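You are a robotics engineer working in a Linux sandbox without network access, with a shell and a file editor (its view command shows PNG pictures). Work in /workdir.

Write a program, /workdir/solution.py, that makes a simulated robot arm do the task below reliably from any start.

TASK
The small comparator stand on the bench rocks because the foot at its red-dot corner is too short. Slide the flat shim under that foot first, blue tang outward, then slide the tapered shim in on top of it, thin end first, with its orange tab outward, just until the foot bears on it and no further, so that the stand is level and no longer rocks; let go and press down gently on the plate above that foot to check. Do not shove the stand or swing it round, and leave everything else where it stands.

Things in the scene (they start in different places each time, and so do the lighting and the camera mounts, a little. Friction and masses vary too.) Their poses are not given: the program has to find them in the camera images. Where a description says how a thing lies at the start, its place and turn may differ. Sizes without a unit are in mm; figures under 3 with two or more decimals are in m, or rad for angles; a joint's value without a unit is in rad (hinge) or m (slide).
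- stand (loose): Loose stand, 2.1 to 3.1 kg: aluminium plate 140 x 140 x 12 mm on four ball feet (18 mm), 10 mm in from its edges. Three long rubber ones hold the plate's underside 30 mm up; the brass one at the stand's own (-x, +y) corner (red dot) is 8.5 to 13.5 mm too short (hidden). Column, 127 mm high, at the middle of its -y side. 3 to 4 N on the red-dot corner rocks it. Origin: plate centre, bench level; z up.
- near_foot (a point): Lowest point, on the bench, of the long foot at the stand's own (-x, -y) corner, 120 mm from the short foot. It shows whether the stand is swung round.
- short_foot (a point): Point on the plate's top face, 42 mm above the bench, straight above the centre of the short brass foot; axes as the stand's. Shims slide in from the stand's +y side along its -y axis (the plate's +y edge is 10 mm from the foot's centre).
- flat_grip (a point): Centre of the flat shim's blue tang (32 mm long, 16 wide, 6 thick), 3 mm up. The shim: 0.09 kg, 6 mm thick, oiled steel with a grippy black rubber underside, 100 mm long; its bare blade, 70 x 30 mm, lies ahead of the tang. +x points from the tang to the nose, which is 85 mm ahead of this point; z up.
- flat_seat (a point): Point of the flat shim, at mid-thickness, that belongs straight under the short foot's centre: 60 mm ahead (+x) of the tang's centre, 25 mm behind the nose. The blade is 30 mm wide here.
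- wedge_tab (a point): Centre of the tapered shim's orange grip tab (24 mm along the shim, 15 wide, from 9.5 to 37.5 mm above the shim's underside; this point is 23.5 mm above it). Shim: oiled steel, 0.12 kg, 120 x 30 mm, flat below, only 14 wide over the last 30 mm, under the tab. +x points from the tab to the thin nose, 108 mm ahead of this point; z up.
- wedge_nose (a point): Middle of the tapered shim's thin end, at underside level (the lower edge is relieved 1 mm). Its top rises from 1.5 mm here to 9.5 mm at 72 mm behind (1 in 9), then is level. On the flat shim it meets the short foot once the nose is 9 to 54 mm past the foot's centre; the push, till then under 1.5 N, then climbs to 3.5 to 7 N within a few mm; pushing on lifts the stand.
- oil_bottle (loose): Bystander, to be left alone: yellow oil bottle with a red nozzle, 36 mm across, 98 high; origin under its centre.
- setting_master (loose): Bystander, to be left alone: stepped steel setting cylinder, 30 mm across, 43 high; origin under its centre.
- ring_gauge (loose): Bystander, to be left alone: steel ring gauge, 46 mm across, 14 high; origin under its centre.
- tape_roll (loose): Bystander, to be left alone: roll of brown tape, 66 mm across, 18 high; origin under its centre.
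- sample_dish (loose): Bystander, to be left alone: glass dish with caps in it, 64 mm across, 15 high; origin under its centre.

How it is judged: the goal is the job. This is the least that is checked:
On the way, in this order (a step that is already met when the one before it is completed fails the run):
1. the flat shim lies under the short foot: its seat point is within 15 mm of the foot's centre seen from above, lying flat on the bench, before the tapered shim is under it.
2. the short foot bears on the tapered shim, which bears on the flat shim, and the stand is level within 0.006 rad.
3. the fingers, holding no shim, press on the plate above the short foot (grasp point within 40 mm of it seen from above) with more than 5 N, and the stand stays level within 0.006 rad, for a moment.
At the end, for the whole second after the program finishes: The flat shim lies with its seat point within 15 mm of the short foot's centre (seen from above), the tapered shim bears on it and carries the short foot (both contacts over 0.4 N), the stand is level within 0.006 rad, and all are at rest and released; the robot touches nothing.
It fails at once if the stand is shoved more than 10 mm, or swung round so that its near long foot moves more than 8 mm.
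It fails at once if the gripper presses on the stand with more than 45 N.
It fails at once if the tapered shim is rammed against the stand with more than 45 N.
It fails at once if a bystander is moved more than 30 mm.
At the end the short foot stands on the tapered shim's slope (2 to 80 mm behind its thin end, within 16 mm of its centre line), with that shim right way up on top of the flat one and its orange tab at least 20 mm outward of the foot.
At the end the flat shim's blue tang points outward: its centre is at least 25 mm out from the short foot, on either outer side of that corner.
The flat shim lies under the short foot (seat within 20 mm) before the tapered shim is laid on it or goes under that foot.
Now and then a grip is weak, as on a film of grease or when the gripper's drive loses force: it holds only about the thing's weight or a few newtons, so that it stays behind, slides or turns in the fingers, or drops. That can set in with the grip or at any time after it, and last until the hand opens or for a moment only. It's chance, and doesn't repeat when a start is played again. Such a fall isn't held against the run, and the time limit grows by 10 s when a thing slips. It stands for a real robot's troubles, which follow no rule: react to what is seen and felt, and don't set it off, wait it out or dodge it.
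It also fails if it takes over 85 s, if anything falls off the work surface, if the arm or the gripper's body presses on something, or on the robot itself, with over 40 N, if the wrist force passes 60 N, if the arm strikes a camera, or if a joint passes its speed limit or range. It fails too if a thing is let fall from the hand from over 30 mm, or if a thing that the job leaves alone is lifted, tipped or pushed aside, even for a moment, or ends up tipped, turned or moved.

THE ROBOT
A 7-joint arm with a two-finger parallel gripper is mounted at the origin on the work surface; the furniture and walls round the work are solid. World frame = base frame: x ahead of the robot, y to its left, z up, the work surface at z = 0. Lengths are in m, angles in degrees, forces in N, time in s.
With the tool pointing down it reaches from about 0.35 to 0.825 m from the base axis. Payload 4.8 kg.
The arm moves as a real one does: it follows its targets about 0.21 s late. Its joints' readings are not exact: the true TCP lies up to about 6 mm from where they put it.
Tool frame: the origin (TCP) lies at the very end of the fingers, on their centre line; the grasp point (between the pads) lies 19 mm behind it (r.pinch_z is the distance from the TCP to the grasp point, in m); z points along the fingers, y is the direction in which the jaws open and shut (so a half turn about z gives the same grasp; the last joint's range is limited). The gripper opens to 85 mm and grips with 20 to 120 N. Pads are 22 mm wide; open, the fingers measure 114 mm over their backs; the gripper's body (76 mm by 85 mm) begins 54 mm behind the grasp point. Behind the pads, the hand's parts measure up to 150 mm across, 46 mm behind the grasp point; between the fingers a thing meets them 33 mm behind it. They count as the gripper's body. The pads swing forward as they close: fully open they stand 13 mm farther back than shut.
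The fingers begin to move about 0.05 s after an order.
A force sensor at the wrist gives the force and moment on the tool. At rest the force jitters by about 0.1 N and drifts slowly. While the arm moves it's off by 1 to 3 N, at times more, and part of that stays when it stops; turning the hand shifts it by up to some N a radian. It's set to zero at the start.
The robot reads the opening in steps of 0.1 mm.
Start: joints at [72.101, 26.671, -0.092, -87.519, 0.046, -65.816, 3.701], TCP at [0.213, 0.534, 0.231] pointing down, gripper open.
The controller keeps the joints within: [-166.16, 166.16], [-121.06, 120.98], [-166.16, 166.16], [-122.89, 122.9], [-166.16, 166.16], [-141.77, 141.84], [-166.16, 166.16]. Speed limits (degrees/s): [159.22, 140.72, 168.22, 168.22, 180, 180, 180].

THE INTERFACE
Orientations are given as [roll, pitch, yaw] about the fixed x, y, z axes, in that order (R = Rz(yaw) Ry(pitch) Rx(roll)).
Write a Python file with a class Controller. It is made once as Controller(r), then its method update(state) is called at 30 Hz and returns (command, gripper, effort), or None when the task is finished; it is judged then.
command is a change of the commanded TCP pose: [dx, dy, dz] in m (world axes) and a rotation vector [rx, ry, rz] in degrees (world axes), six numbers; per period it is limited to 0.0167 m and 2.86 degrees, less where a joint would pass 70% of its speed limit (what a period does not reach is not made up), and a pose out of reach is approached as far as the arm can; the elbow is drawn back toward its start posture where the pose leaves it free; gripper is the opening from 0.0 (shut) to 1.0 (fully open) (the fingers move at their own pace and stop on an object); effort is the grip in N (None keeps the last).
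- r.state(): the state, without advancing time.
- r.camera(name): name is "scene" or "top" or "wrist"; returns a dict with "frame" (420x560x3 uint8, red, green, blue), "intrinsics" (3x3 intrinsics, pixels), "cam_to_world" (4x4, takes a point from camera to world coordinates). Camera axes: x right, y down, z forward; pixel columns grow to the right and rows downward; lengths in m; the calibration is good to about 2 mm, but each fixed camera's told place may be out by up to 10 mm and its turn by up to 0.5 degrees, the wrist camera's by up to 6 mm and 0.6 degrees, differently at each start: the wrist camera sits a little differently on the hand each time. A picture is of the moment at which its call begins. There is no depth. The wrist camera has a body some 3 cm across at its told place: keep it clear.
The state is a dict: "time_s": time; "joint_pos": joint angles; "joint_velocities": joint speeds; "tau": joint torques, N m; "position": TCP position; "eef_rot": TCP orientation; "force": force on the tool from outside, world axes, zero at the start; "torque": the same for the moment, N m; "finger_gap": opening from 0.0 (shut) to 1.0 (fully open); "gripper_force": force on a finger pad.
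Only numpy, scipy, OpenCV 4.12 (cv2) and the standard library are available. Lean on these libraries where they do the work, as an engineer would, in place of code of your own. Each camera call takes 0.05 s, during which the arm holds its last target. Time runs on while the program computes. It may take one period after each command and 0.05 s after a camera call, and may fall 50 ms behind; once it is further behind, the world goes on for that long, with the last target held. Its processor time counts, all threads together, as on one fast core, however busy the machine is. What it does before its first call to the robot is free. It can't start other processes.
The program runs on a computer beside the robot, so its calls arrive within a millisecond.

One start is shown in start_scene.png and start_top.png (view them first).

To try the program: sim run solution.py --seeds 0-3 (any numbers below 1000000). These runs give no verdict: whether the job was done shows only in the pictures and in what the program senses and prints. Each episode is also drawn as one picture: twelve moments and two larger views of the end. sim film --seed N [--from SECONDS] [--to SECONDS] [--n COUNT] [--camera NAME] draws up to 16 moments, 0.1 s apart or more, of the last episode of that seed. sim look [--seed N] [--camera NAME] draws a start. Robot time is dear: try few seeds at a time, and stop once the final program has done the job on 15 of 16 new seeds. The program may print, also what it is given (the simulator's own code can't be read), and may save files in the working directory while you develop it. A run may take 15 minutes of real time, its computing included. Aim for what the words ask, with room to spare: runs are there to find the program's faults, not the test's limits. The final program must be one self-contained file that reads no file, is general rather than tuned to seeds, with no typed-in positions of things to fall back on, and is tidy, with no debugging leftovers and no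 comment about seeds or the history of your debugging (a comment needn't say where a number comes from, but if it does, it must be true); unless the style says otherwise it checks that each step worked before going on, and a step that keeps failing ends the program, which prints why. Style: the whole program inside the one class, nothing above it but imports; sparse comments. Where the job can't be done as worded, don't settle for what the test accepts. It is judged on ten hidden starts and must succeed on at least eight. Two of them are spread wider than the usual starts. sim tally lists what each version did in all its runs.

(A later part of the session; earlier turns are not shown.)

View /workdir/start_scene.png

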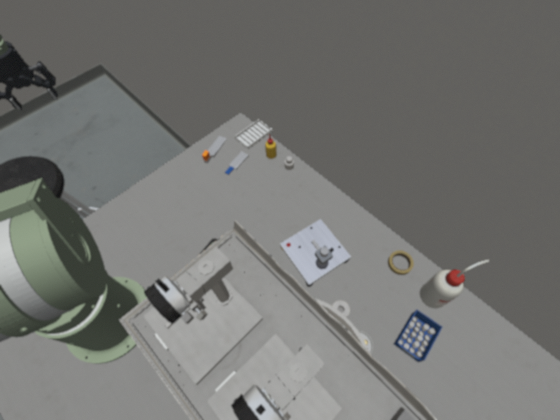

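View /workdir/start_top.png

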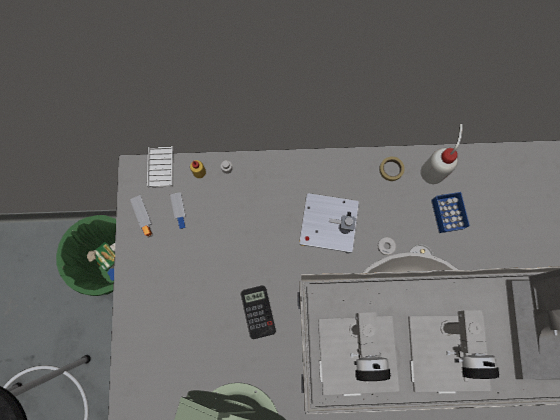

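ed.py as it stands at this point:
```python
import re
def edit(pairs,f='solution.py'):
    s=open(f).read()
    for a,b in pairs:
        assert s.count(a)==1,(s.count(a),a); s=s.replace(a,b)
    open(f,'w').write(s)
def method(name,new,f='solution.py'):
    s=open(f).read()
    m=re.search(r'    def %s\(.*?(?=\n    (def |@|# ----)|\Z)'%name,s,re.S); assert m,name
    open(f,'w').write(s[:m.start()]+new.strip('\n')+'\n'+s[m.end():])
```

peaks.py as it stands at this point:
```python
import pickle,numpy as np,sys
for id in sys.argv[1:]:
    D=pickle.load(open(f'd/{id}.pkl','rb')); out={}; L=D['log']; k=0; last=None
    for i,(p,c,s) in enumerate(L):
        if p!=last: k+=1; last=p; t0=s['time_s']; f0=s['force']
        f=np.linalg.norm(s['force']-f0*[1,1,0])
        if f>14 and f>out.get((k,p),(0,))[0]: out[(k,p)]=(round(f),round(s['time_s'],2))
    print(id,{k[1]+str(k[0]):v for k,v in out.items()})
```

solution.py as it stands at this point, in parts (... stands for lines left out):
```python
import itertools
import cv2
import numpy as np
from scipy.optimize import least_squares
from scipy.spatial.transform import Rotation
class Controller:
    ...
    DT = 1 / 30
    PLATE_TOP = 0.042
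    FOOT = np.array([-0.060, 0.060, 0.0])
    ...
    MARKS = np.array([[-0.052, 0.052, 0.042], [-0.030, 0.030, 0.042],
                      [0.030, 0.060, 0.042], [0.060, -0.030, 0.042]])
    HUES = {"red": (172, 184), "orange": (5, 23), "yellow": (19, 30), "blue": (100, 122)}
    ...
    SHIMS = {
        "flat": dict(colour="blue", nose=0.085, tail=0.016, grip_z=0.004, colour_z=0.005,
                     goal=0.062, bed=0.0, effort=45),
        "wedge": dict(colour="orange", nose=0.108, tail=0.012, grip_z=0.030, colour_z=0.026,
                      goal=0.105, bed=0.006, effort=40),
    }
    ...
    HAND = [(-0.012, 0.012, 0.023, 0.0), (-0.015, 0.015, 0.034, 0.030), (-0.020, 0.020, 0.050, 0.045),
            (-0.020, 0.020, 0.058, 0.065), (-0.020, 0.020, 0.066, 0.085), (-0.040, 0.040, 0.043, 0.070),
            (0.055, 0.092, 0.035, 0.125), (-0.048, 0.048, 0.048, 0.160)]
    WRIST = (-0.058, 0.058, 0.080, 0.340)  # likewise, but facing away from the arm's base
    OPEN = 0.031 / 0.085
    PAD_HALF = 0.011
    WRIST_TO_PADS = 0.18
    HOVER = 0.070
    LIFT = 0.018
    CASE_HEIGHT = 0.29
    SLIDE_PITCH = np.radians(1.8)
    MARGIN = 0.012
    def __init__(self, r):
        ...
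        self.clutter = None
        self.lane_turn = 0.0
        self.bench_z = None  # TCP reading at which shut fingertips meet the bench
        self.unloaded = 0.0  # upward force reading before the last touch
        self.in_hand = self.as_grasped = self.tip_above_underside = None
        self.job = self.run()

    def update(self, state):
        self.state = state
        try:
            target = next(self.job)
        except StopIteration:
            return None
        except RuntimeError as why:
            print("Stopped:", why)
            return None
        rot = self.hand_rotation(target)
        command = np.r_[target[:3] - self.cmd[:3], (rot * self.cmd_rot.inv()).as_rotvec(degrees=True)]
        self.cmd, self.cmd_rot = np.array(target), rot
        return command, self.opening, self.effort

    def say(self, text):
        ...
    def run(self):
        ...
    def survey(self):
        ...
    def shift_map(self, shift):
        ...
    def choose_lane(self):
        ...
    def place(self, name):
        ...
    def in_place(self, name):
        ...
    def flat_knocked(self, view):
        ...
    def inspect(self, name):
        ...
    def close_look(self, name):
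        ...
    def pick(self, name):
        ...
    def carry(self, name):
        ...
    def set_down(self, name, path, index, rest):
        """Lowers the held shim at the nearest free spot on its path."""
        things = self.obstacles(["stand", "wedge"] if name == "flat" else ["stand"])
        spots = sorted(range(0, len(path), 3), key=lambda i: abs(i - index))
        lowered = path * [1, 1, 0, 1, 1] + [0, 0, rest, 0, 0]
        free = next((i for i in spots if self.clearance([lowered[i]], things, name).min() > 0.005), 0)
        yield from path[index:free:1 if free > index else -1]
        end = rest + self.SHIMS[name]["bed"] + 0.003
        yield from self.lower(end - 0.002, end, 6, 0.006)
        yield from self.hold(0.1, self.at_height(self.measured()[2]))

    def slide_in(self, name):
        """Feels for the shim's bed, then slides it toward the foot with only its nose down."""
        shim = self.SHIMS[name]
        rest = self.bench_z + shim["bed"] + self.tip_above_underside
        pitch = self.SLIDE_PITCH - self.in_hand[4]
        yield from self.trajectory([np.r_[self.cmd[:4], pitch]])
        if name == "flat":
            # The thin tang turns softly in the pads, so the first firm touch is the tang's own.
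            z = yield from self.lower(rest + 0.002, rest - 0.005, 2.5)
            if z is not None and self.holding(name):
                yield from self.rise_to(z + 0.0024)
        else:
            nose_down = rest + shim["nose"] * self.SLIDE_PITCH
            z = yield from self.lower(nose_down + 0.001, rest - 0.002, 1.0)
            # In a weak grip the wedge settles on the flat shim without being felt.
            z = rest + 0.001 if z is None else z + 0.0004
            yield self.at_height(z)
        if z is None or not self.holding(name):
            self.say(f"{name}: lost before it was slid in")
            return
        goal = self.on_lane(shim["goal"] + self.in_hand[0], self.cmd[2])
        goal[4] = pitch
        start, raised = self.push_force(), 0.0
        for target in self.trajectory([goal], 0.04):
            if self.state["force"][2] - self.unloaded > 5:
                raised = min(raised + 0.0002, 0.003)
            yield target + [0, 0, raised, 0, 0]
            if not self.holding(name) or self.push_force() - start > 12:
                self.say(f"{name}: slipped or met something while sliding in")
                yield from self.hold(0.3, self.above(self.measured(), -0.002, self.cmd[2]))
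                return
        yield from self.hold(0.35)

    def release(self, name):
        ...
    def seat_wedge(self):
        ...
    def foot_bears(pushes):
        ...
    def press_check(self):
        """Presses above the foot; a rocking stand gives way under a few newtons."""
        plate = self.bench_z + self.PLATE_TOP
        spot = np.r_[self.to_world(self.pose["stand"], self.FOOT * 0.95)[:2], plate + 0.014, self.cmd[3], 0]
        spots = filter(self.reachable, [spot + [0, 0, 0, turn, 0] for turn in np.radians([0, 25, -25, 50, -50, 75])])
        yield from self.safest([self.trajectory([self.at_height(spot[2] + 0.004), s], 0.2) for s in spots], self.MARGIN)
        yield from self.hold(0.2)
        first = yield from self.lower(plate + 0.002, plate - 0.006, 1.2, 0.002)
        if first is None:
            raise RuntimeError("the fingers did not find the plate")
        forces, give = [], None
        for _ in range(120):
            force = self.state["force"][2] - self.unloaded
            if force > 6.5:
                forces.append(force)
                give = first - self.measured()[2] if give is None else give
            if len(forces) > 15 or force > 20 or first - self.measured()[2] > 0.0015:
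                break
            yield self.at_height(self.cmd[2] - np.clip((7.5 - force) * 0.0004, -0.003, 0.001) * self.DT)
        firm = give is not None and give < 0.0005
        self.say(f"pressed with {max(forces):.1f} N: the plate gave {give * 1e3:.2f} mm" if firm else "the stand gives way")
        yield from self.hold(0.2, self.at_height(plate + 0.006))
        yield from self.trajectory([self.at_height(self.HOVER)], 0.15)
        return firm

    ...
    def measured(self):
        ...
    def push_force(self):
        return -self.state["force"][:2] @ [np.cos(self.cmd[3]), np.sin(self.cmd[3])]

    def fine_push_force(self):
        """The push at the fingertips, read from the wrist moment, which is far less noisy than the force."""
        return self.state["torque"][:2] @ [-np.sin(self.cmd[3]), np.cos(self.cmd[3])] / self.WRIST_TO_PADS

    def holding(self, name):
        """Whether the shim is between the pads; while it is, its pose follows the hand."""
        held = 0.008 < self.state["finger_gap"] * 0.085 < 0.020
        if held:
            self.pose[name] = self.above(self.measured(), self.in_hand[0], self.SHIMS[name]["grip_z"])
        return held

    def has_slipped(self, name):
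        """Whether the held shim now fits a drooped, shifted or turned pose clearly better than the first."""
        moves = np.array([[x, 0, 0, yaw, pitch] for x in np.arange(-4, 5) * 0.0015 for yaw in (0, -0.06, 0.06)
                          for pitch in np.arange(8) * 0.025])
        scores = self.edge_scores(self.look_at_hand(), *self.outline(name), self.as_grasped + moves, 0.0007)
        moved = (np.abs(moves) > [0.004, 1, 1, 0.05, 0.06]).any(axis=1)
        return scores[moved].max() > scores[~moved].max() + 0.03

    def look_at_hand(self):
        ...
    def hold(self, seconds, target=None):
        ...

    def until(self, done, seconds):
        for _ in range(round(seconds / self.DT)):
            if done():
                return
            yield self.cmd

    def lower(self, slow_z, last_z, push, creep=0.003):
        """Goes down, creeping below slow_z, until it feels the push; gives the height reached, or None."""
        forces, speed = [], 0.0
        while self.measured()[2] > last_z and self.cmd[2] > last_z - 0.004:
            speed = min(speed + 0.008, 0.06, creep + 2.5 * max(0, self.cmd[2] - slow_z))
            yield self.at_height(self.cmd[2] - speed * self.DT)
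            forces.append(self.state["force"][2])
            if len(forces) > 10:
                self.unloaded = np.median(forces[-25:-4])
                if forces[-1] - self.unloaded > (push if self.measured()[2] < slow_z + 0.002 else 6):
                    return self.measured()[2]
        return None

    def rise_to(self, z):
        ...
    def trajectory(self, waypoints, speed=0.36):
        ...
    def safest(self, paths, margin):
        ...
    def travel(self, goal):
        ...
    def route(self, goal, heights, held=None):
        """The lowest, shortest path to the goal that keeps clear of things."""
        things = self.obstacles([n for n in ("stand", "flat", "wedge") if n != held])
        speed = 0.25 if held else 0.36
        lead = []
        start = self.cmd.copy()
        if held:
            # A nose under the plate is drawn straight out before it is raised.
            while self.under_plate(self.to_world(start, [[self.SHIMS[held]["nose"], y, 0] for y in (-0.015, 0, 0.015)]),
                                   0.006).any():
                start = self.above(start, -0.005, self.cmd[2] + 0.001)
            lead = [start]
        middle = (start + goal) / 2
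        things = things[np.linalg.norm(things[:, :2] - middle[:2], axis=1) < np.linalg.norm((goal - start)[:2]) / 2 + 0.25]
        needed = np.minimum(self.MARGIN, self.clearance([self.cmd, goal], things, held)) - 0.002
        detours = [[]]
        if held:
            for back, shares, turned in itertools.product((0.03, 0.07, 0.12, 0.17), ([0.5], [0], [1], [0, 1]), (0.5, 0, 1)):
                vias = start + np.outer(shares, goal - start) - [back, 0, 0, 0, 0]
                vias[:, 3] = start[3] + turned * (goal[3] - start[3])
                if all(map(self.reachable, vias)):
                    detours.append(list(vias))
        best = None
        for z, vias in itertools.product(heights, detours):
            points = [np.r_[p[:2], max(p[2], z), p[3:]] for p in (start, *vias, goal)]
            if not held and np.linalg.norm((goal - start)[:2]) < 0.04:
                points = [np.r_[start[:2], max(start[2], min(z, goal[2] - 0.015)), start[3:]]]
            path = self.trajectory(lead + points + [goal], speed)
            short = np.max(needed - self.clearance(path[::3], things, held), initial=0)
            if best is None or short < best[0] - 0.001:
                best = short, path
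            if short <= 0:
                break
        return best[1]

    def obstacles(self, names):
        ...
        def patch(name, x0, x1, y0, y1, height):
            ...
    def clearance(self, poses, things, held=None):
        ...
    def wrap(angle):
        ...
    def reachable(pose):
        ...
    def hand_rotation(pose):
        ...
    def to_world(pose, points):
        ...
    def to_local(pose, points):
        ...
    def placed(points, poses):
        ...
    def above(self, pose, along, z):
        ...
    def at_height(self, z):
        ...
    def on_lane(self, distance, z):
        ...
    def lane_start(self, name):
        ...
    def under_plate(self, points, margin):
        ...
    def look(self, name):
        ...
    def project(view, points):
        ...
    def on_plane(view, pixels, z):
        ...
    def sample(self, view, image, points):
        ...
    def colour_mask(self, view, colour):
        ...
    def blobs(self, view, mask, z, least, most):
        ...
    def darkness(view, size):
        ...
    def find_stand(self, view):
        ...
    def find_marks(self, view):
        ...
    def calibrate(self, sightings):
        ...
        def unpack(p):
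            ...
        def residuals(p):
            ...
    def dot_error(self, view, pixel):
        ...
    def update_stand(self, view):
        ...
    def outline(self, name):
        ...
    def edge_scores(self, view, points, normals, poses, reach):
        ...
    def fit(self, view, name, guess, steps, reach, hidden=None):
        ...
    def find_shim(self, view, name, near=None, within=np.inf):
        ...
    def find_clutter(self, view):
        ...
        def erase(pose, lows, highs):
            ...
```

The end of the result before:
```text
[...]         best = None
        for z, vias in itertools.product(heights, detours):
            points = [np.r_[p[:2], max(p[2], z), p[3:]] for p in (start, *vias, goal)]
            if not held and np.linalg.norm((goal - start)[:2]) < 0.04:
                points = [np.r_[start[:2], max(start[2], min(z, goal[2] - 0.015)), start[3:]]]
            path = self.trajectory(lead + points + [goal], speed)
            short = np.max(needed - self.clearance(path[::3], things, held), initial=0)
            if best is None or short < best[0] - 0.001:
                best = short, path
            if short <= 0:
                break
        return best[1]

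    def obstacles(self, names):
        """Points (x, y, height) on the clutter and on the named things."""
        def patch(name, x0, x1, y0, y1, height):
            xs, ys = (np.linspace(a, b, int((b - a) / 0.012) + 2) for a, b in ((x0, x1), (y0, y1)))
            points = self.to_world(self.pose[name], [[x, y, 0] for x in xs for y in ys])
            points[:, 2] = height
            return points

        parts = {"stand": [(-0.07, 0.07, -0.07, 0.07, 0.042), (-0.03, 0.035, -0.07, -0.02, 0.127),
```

```bash
cd /workdir; python3 - <<'E'
from ed import *
edit([('''        self.say(f"pressed with {max(forces):.1f} N: the plate gave {give * 1e3:.2f} mm" if firm else "the stand gives way")
''','''        self.say(f"pressed with {max(forces):.1f} N: the plate gave {give * 1e3:.2f} mm" if firm else "it still rocks")
'''),
('''        middle = (start + goal) / 2
        things = things[np.linalg.norm(things[:, :2] - middle[:2], axis=1) < np.linalg.norm((goal - start)[:2]) / 2 + 0.25]
''','''        distance = np.linalg.norm((goal - start)[:2])
        things = things[np.linalg.norm(things[:, :2] - (start + goal)[:2] / 2, axis=1) < distance / 2 + 0.25]
'''),
("np.linalg.norm((goal - start)[:2]) < 0.04","distance < 0.04"),
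('''            for back, shares, turned in itertools.product((0.03, 0.07, 0.12, 0.17), ([0.5], [0], [1], [0, 1]), (0.5, 0, 1)):
''','''            backs = (0.03, 0.07, 0.12, 0.17)
            for back, shares, turned in itertools.product(backs, ([0.5], [0], [1], [0, 1]), (0.5, 0, 1)):
'''),
('''            while self.under_plate(self.to_world(start, [[self.SHIMS[held]["nose"], y, 0] for y in (-0.015, 0, 0.015)]),
                                   0.006).any():
''','''            nose = [[self.SHIMS[held]["nose"], y, 0] for y in (-0.015, 0, 0.015)]
            while self.under_plate(self.to_world(start, nose), 0.006).any():
'''),
('''        rot = self.hand_rotation(target)
''','''        step = target - self.cmd
        excess = max(1, np.linalg.norm(step[:3]) / 0.016, np.degrees(np.linalg.norm(step[3:])) / 2.8)
        target = self.cmd + step / excess
        rot = self.hand_rotation(target)
'''),("self.cmd, self.cmd_rot = np.array(target), rot","self.cmd, self.cmd_rot = target, rot"),
])
E
awk 'length>120' solution.py; sim run solution.py --seeds 1000-1007
```

```text
seed 1000: ran (59.65 s)
  peaks (forces smoothed over 0.04 s; joint_speed as a share of its limit): {'wrist_N': 9.23, 'joint_speed': 0.38}
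  printed:
      6.2 s  way in: 0 degrees off the stand's +y side
     25.1 s  flat: in place, the foot 61.1 mm ahead of its grip and -1.6 mm aside
     38.1 s  wedge: in place, the foot 106.3 mm ahead of its grip and -0.0 mm aside
     50.8 s  the foot bears with the wedge's nose 47 mm past it
     56.4 s  pressed with 9.0 N: the plate gave 0.18 mm
     58.3 s  done: the stand is firm
seed 1001: ran (50.35 s)
  peaks (forces smoothed over 0.04 s; joint_speed as a share of its limit): {'wrist_N': 13.88, 'joint_speed': 0.37}
  printed:
      6.1 s  way in: 0 degrees off the stand's +y side
     25.6 s  flat: in place, the foot 62.0 mm ahead of its grip and -0.5 mm aside
     36.9 s  wedge: in place, the foot 105.1 mm ahead of its grip and -0.4 mm aside
     41.4 s  the foot bears with the wedge's nose 8 mm past it
     47.0 s  pressed with 9.2 N: the plate gave 0.16 mm
     49.0 s  done: the stand is firm
seed 1002: ran (66.57 s)
  peaks (forces smoothed over 0.04 s; joint_speed as a share of its limit): {'wrist_N': 57.3, 'joint_speed': 0.38}
  printed:
      6.0 s  way in: 0 degrees off the stand's +y side
     15.6 s  flat: slipping, setting it down
     33.9 s  flat: in place, the foot 62.4 mm ahead of its grip and -2.7 mm aside
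     38.7 s  wedge: slipping, setting it down
     50.8 s  wedge: in place, the foot 105.5 mm ahead of its grip and -0.1 mm aside
     57.9 s  the foot bears with the wedge's nose 20 mm past it
     63.2 s  pressed with 12.5 N: the plate gave 0.14 mm
     65.2 s  done: the stand is firm
seed 1003: ran (54.7 s)
  peaks (forces smoothed over 0.04 s; joint_speed as a share of its limit): {'wrist_N': 14.57, 'joint_speed': 0.37}
  printed:
      5.8 s  way in: 0 degrees off the stand's +y side
     22.8 s  flat: in place, the foot 62.0 mm ahead of its grip and -1.7 mm aside
     35.1 s  wedge: in place, the foot 106.2 mm ahead of its grip and -0.7 mm aside
     46.2 s  the foot bears with the wedge's nose 40 mm past it
     51.5 s  pressed with 12.7 N: the plate gave 0.19 mm
     53.4 s  done: the stand is firm
seed 1004: ran (56.08 s)
  peaks (forces smoothed over 0.04 s; joint_speed as a share of its limit): {'wrist_N': 20.74, 'joint_speed': 0.39}
  printed:
      6.2 s  way in: 15 degrees off the stand's +y side
     23.5 s  flat: in place, the foot 61.5 mm ahead of its grip and 0.1 mm aside
     37.6 s  wedge: in place, the foot 105.8 mm ahead of its grip and -0.3 mm aside
     47.5 s  the foot bears with the wedge's nose 34 mm past it
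     52.8 s  pressed with 11.1 N: the plate gave 0.13 mm
     54.7 s  done: the stand is firm
seed 1005: ran (69.22 s)
  peaks (forces smoothed over 0.04 s; joint_speed as a share of its limit): {'wrist_N': 11.42, 'joint_speed': 0.4}
  printed:
      5.8 s  way in: 0 degrees off the stand's +y side
     13.9 s  flat: dropped
     31.4 s  flat: in place, the foot 61.3 mm ahead of its grip and -1.9 mm aside
     36.4 s  wedge: slipping, setting it down
     48.5 s  wedge: in place, the foot 107.6 mm ahead of its grip and 0.2 mm aside
     60.5 s  the foot bears with the wedge's nose 42 mm past it
     66.0 s  pressed with 9.7 N: the plate gave 0.15 mm
     67.9 s  done: the stand is firm
seed 1006: ran (55.95 s)
  peaks (forces smoothed over 0.04 s; joint_speed as a share of its limit): {'wrist_N': 26.61, 'joint_speed': 0.39}
  printed:
      5.8 s  way in: -8 degrees off the stand's +y side
     23.7 s  flat: in place, the foot 62.7 mm ahead of its grip and -2.4 mm aside
     36.2 s  wedge: in place, the foot 106.1 mm ahead of its grip and 0.5 mm aside
     47.7 s  the foot bears with the wedge's nose 41 mm past it
     52.7 s  pressed with 9.0 N: the plate gave 0.19 mm
     54.6 s  done: the stand is firm
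seed 1007: ran (51.05 s)
  peaks (forces smoothed over 0.04 s; joint_speed as a share of its limit): {'wrist_N': 17.93, 'joint_speed': 0.4}
  printed:
      5.6 s  way in: 8 degrees off the stand's +y side
     20.6 s  flat: in place, the foot 61.7 mm ahead of its grip and -2.9 mm aside
     33.1 s  wedge: in place, the foot 105.8 mm ahead of its grip and 0.1 mm aside
     42.6 s  the foot bears with the wedge's nose 31 mm past it
     47.8 s  pressed with 9.0 N: the plate gave 0.18 mm
     49.7 s  done: the stand is firm
seed 1000 drawn, picture: /workdir/pics/film_66_1000.png
seed 1001 drawn, picture: /workdir/pics/film_66_1001.png
seed 1002 drawn, picture: /workdir/pics/film_66_1002.png
seed 1003 drawn, picture: /workdir/pics/film_66_1003.png
seed 1004 drawn, picture: /workdir/pics/film_66_1004.png
seed 1005 drawn, picture: /workdir/pics/film_66_1005.png
seed 1006 drawn, picture: /workdir/pics/film_66_1006.png
seed 1007 drawn, picture: /workdir/pics/film_66_1007.png
8 run
```

```bash
cd /workdir; sim film --seed 1002 --from 15 --to 22.5 --n 16 --camera wrist; ls -t pics | head -1; cp pics/$(ls -t pics | head -1) m.png;  sim film --seed 1002 --from 37.5 --to 43.5 --n 16 --camera wrist;  cp pics/$(ls -t pics | head -1) m2.png
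```

View /workdir/m.png

View /workdir/m2.png

```text
picture: /workdir/pics/part_2_1002.png
part_2_1002.png
picture: /workdir/pics/part_3_1002.png
```

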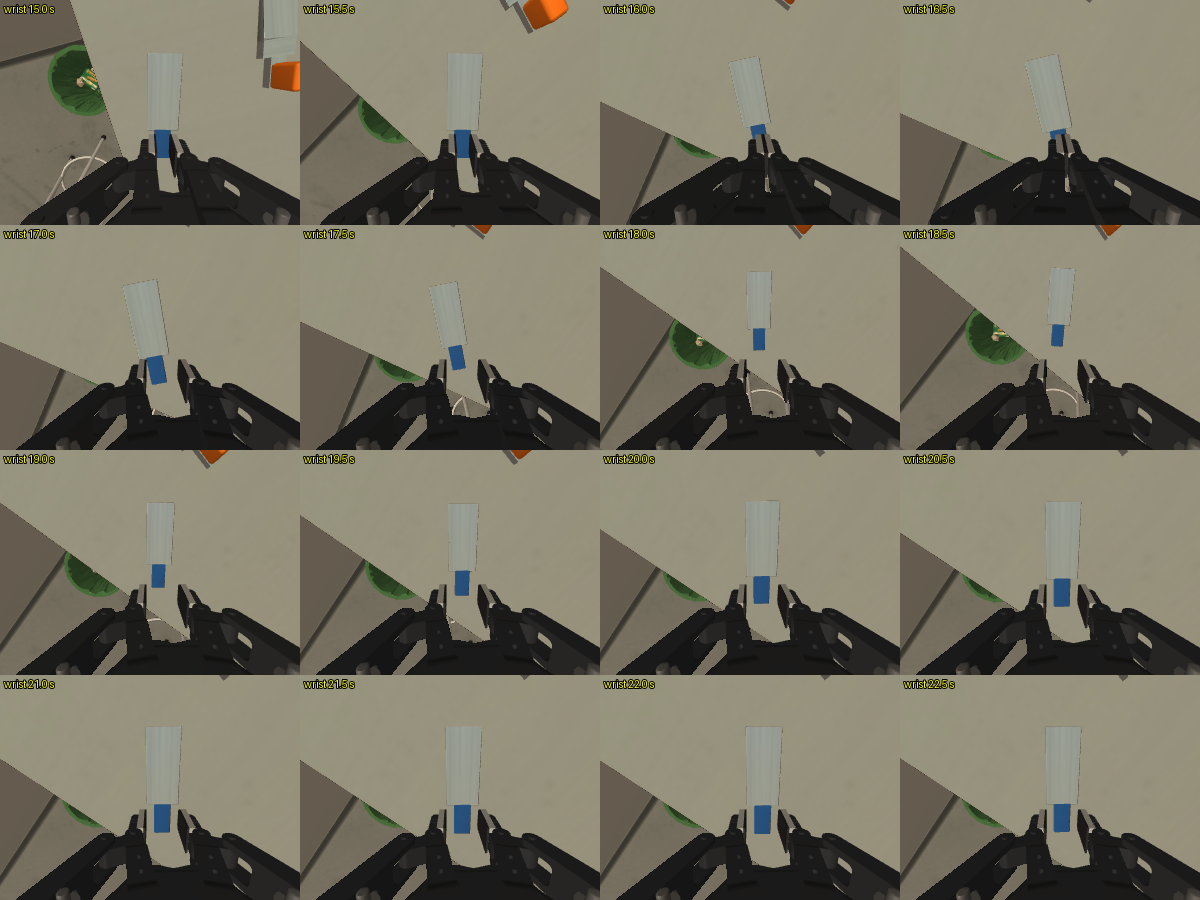

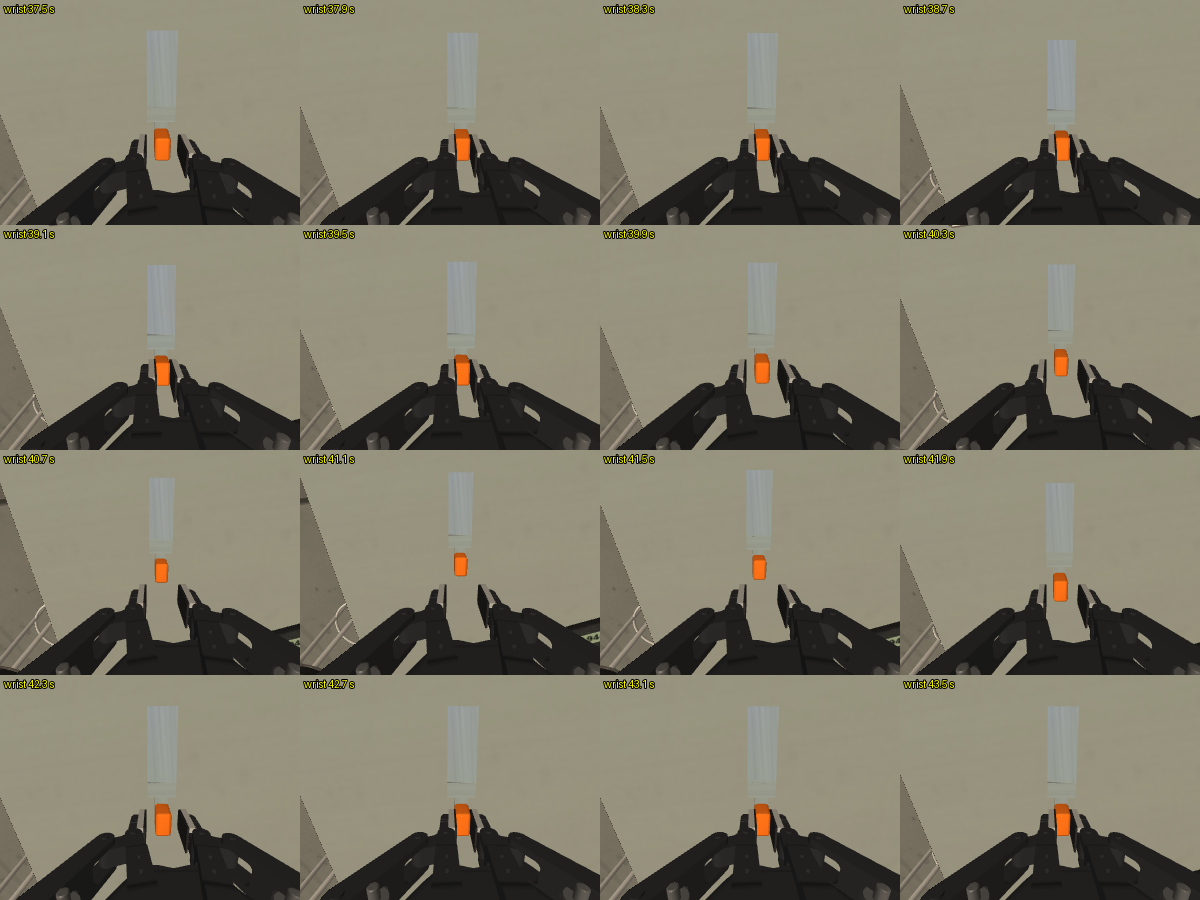

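```bash
cd /workdir; python3 - <<'E'
from ed import *
method('holding','''
    def holding(self, name):
        """Whether the shim is between the pads. If so its pose follows the hand; if not the hand opens."""
        held = self.opening == 0 and 0.008 < self.state["finger_gap"] * 0.085 < 0.020
        if held:
            self.pose[name] = self.above(self.measured(), self.in_hand[0], self.SHIMS[name]["grip_z"])
        else:
            self.opening = self.OPEN
        return held
''')
edit([("def lower(self, slow_z, last_z, push, creep=0.003):","def lower(self, slow_z, last_z, push, creep=0.003, held=None):"),
('''            speed = min(speed + 0.008, 0.06, creep''','''            if held and not self.holding(held):
                yield self.at_height(self.measured()[2] + 0.004)
                return None
            speed = min(speed + 0.008, 0.03 if held else 0.06, creep'''),
('''        yield from path[index:free:1 if free > index else -1]
        end = rest + self.SHIMS[name]["bed"] + 0.003
        yield from self.lower(end - 0.002, end, 6, 0.006)
        yield from self.hold(0.1, self.at_height(self.measured()[2]))
''','''        for target in path[index:free:1 if free > index else -1]:
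            if not self.holding(name):
                break
            yield target
        yield from self.lower(rest + 0.008, rest + 0.010, 6, 0.006, name)
        yield from self.hold(0.1, self.at_height(self.measured()[2] + 0.001))
'''),
("rest - 0.005, 2.5)","rest - 0.005, 2.5, held=name)"),
('''rest - 0.002, 1.0)
            # In a weak grip the wedge settles on the flat shim without being felt.
            z = rest + 0.001 if z is None else z + 0.0004
            yield self.at_height(z)
''','''rest - 0.002, 1.0, held=name)
            if self.holding(name):
                # In a weak grip the wedge settles on the flat shim without being felt.
                z = rest + 0.001 if z is None else z + 0.0004
                yield self.at_height(z)
'''),
])
s=open('devtail.py').read()
a=s.index("    def has_slipped("); b=s.index("    def update(")
open('devtail.py','w').write(s[:a]+s[b:])
E
cat > faulttail.py <<'E'

_Dev=Controller
class Controller(_Dev):
    done=(); blip=0
    def update(s,st):
        o=super().update(st)
        if o is not None and s.blip>0:
            s.blip-=1; return o[0],.25,o[2]
        return o
    def holding(s,n):
        if s.blip>0 or (getattr(s,'t_blip',-9)+.3>s.state['time_s'] and s.state['finger_gap']*85>8): return True
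        return super().holding(n)
    def lower(s,*a,**k):
        n=k.get('held')
        for t in (g:=super().lower(*a,**k)) if n and n not in s.done else ():
            yield t
            if n not in s.done and s.measured()[2]-s.bench_z-s.tip_above_underside<(.012 if n=='flat' else .019):
                s.done+=(n,); s.blip=4; s.t_blip=s.state['time_s']; print('   INJECT loss while lowering',n,s.t_blip)
        if n and getattr(s,'t_blip',-9)>s.state['time_s']-4 : return None
        return (yield from super().lower(*a,**k))
E
cat solution.py devtail.py faulttail.py > dev.py; sim run dev.py --seeds 14,19 | tee o.txt; python3 peaks.py $(awk '/ id /{print $2}' o.txt)
```

```text
seed 14: stopped at 73.95 s: the program stopped with an error, or used up its computing time (73.95 s)
  peaks (forces smoothed over 0.04 s; joint_speed as a share of its limit): {'wrist_N': 15.99, 'joint_speed': 0.36}
  printed:
    Traceback (most recent call last):
      File "/workdir/dev.py", line 847, in update
        o=super().update(st)
      File "/workdir/dev.py", line 839, in update
        o=super().update(st)
      File "/workdir/dev.py", line 62, in update
        target = next(self.job)
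      File "/workdir/dev.py", line 828, in run
        yield from s.audit()
      File "/workdir/dev.py", line 833, in audit
        yield from s.follow(s.trajectory([s.at_height(.2),np.r_[.25,.5,.23,s.cmd[3]*.5,0]],.42)); yield from s.hold(.2); s.look('top')
                   ^^^^^^^^
    AttributeError: 'Controller' object has no attribute 'follow'
    id 03a45f0f
    fix [-0.4 -3.3  3.9] [4, 4] stand [ 0.538 -0.301  0.     0.192  0.   ]
      6.2 s  way in: 0 degrees off the stand's +y side
       grasp flat [-1. -1. -4. -4.  0.]
     14.6 s  flat: slipping, setting it down
       grasp flat [-1. -1. -4. -8.  0.]
       INJECT loss while lowering flat 24.6167
     24.9 s  flat: lost before it was slid in
       grasp flat [-1.5 -1.  -4.  -4.   0. ]
     39.1 s  flat: in place, the foot 61.9 mm ahead of its grip and -0.3 mm aside
       grasp wedge [-0.5 -1.  -1.   4.   0. ]
       INJECT loss while lowering wedge 45.95
     46.3 s  wedge: lost before it was slid in
       grasp wedge [ -0.5  -1.   -1.    4.  -72. ]
     56.1 s  wedge: in place, the foot 105.9 mm ahead of its grip and -1.3 mm aside
     66.2 s  the foot bears with the wedge's nose 35 mm past it
     71.3 s  pressed with 13.8 N: the plate gave 0.13 mm
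     73.2 s  done: the stand is firm
       task time 73.2
       final: nose past 34.8 aside -1.1 skew 1.1
seed 19: stopped at 63.90 s: the program stopped with an error, or used up its computing time (63.9 s)
  peaks (forces smoothed over 0.04 s; joint_speed as a share of its limit): {'wrist_N': 18.52, 'joint_speed': 0.38}
  printed:
    Traceback (most recent call last):
      File "/workdir/dev.py", line 847, in update
        o=super().update(st)
      File "/workdir/dev.py", line 839, in update
        o=super().update(st)
      File "/workdir/dev.py", line 62, in update
        target = next(self.job)
      File "/workdir/dev.py", line 828, in run
        yield from s.audit()
      File "/workdir/dev.py", line 833, in audit
        yield from s.follow(s.trajectory([s.at_height(.2),np.r_[.25,.5,.23,s.cmd[3]*.5,0]],.42)); yield from s.hold(.2); s.look('top')
                   ^^^^^^^^
    AttributeError: 'Controller' object has no attribute 'follow'
    id 03a72bc1
    fix [ 3.4 -1.7  3.7] [4, 4] stand [ 0.562 -0.219  0.    -0.227  0.   ]
      5.9 s  way in: 0 degrees off the stand's +y side
       grasp flat [ -1.5   0.   -3.5 -16.    0. ]
       INJECT loss while lowering flat 16.3333
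     16.7 s  flat: lost before it was slid in
       grasp flat [ -1.    0.   -3.5 -12.    0. ]
     31.2 s  flat: in place, the foot 62.0 mm ahead of its grip and -0.7 mm aside
       grasp wedge [-0.5  0.  -1.  -8.   0. ]
       INJECT loss while lowering wedge 39.3
     39.6 s  wedge: lost before it was slid in
       grasp wedge [ -0.5   0.   -1.5  -8.  -90. ]
     48.8 s  wedge: in place, the foot 106.0 mm ahead of its grip and 0.3 mm aside
     55.8 s  the foot bears with the wedge's nose 19 mm past it
     61.2 s  pressed with 9.1 N: the plate gave 0.17 mm
     63.2 s  done: the stand is firm
       task time 63.2
       final: nose past 19.1 aside 0.2 skew 0.3
seed 14 drawn, picture: /workdir/pics/film_68_14.png
seed 19 drawn, picture: /workdir/pics/film_68_19.png
2 run
03a45f0f {'run/place3': (16, 12.8)}
03a72bc1 {'run/place3': (19, 22.02)}
```

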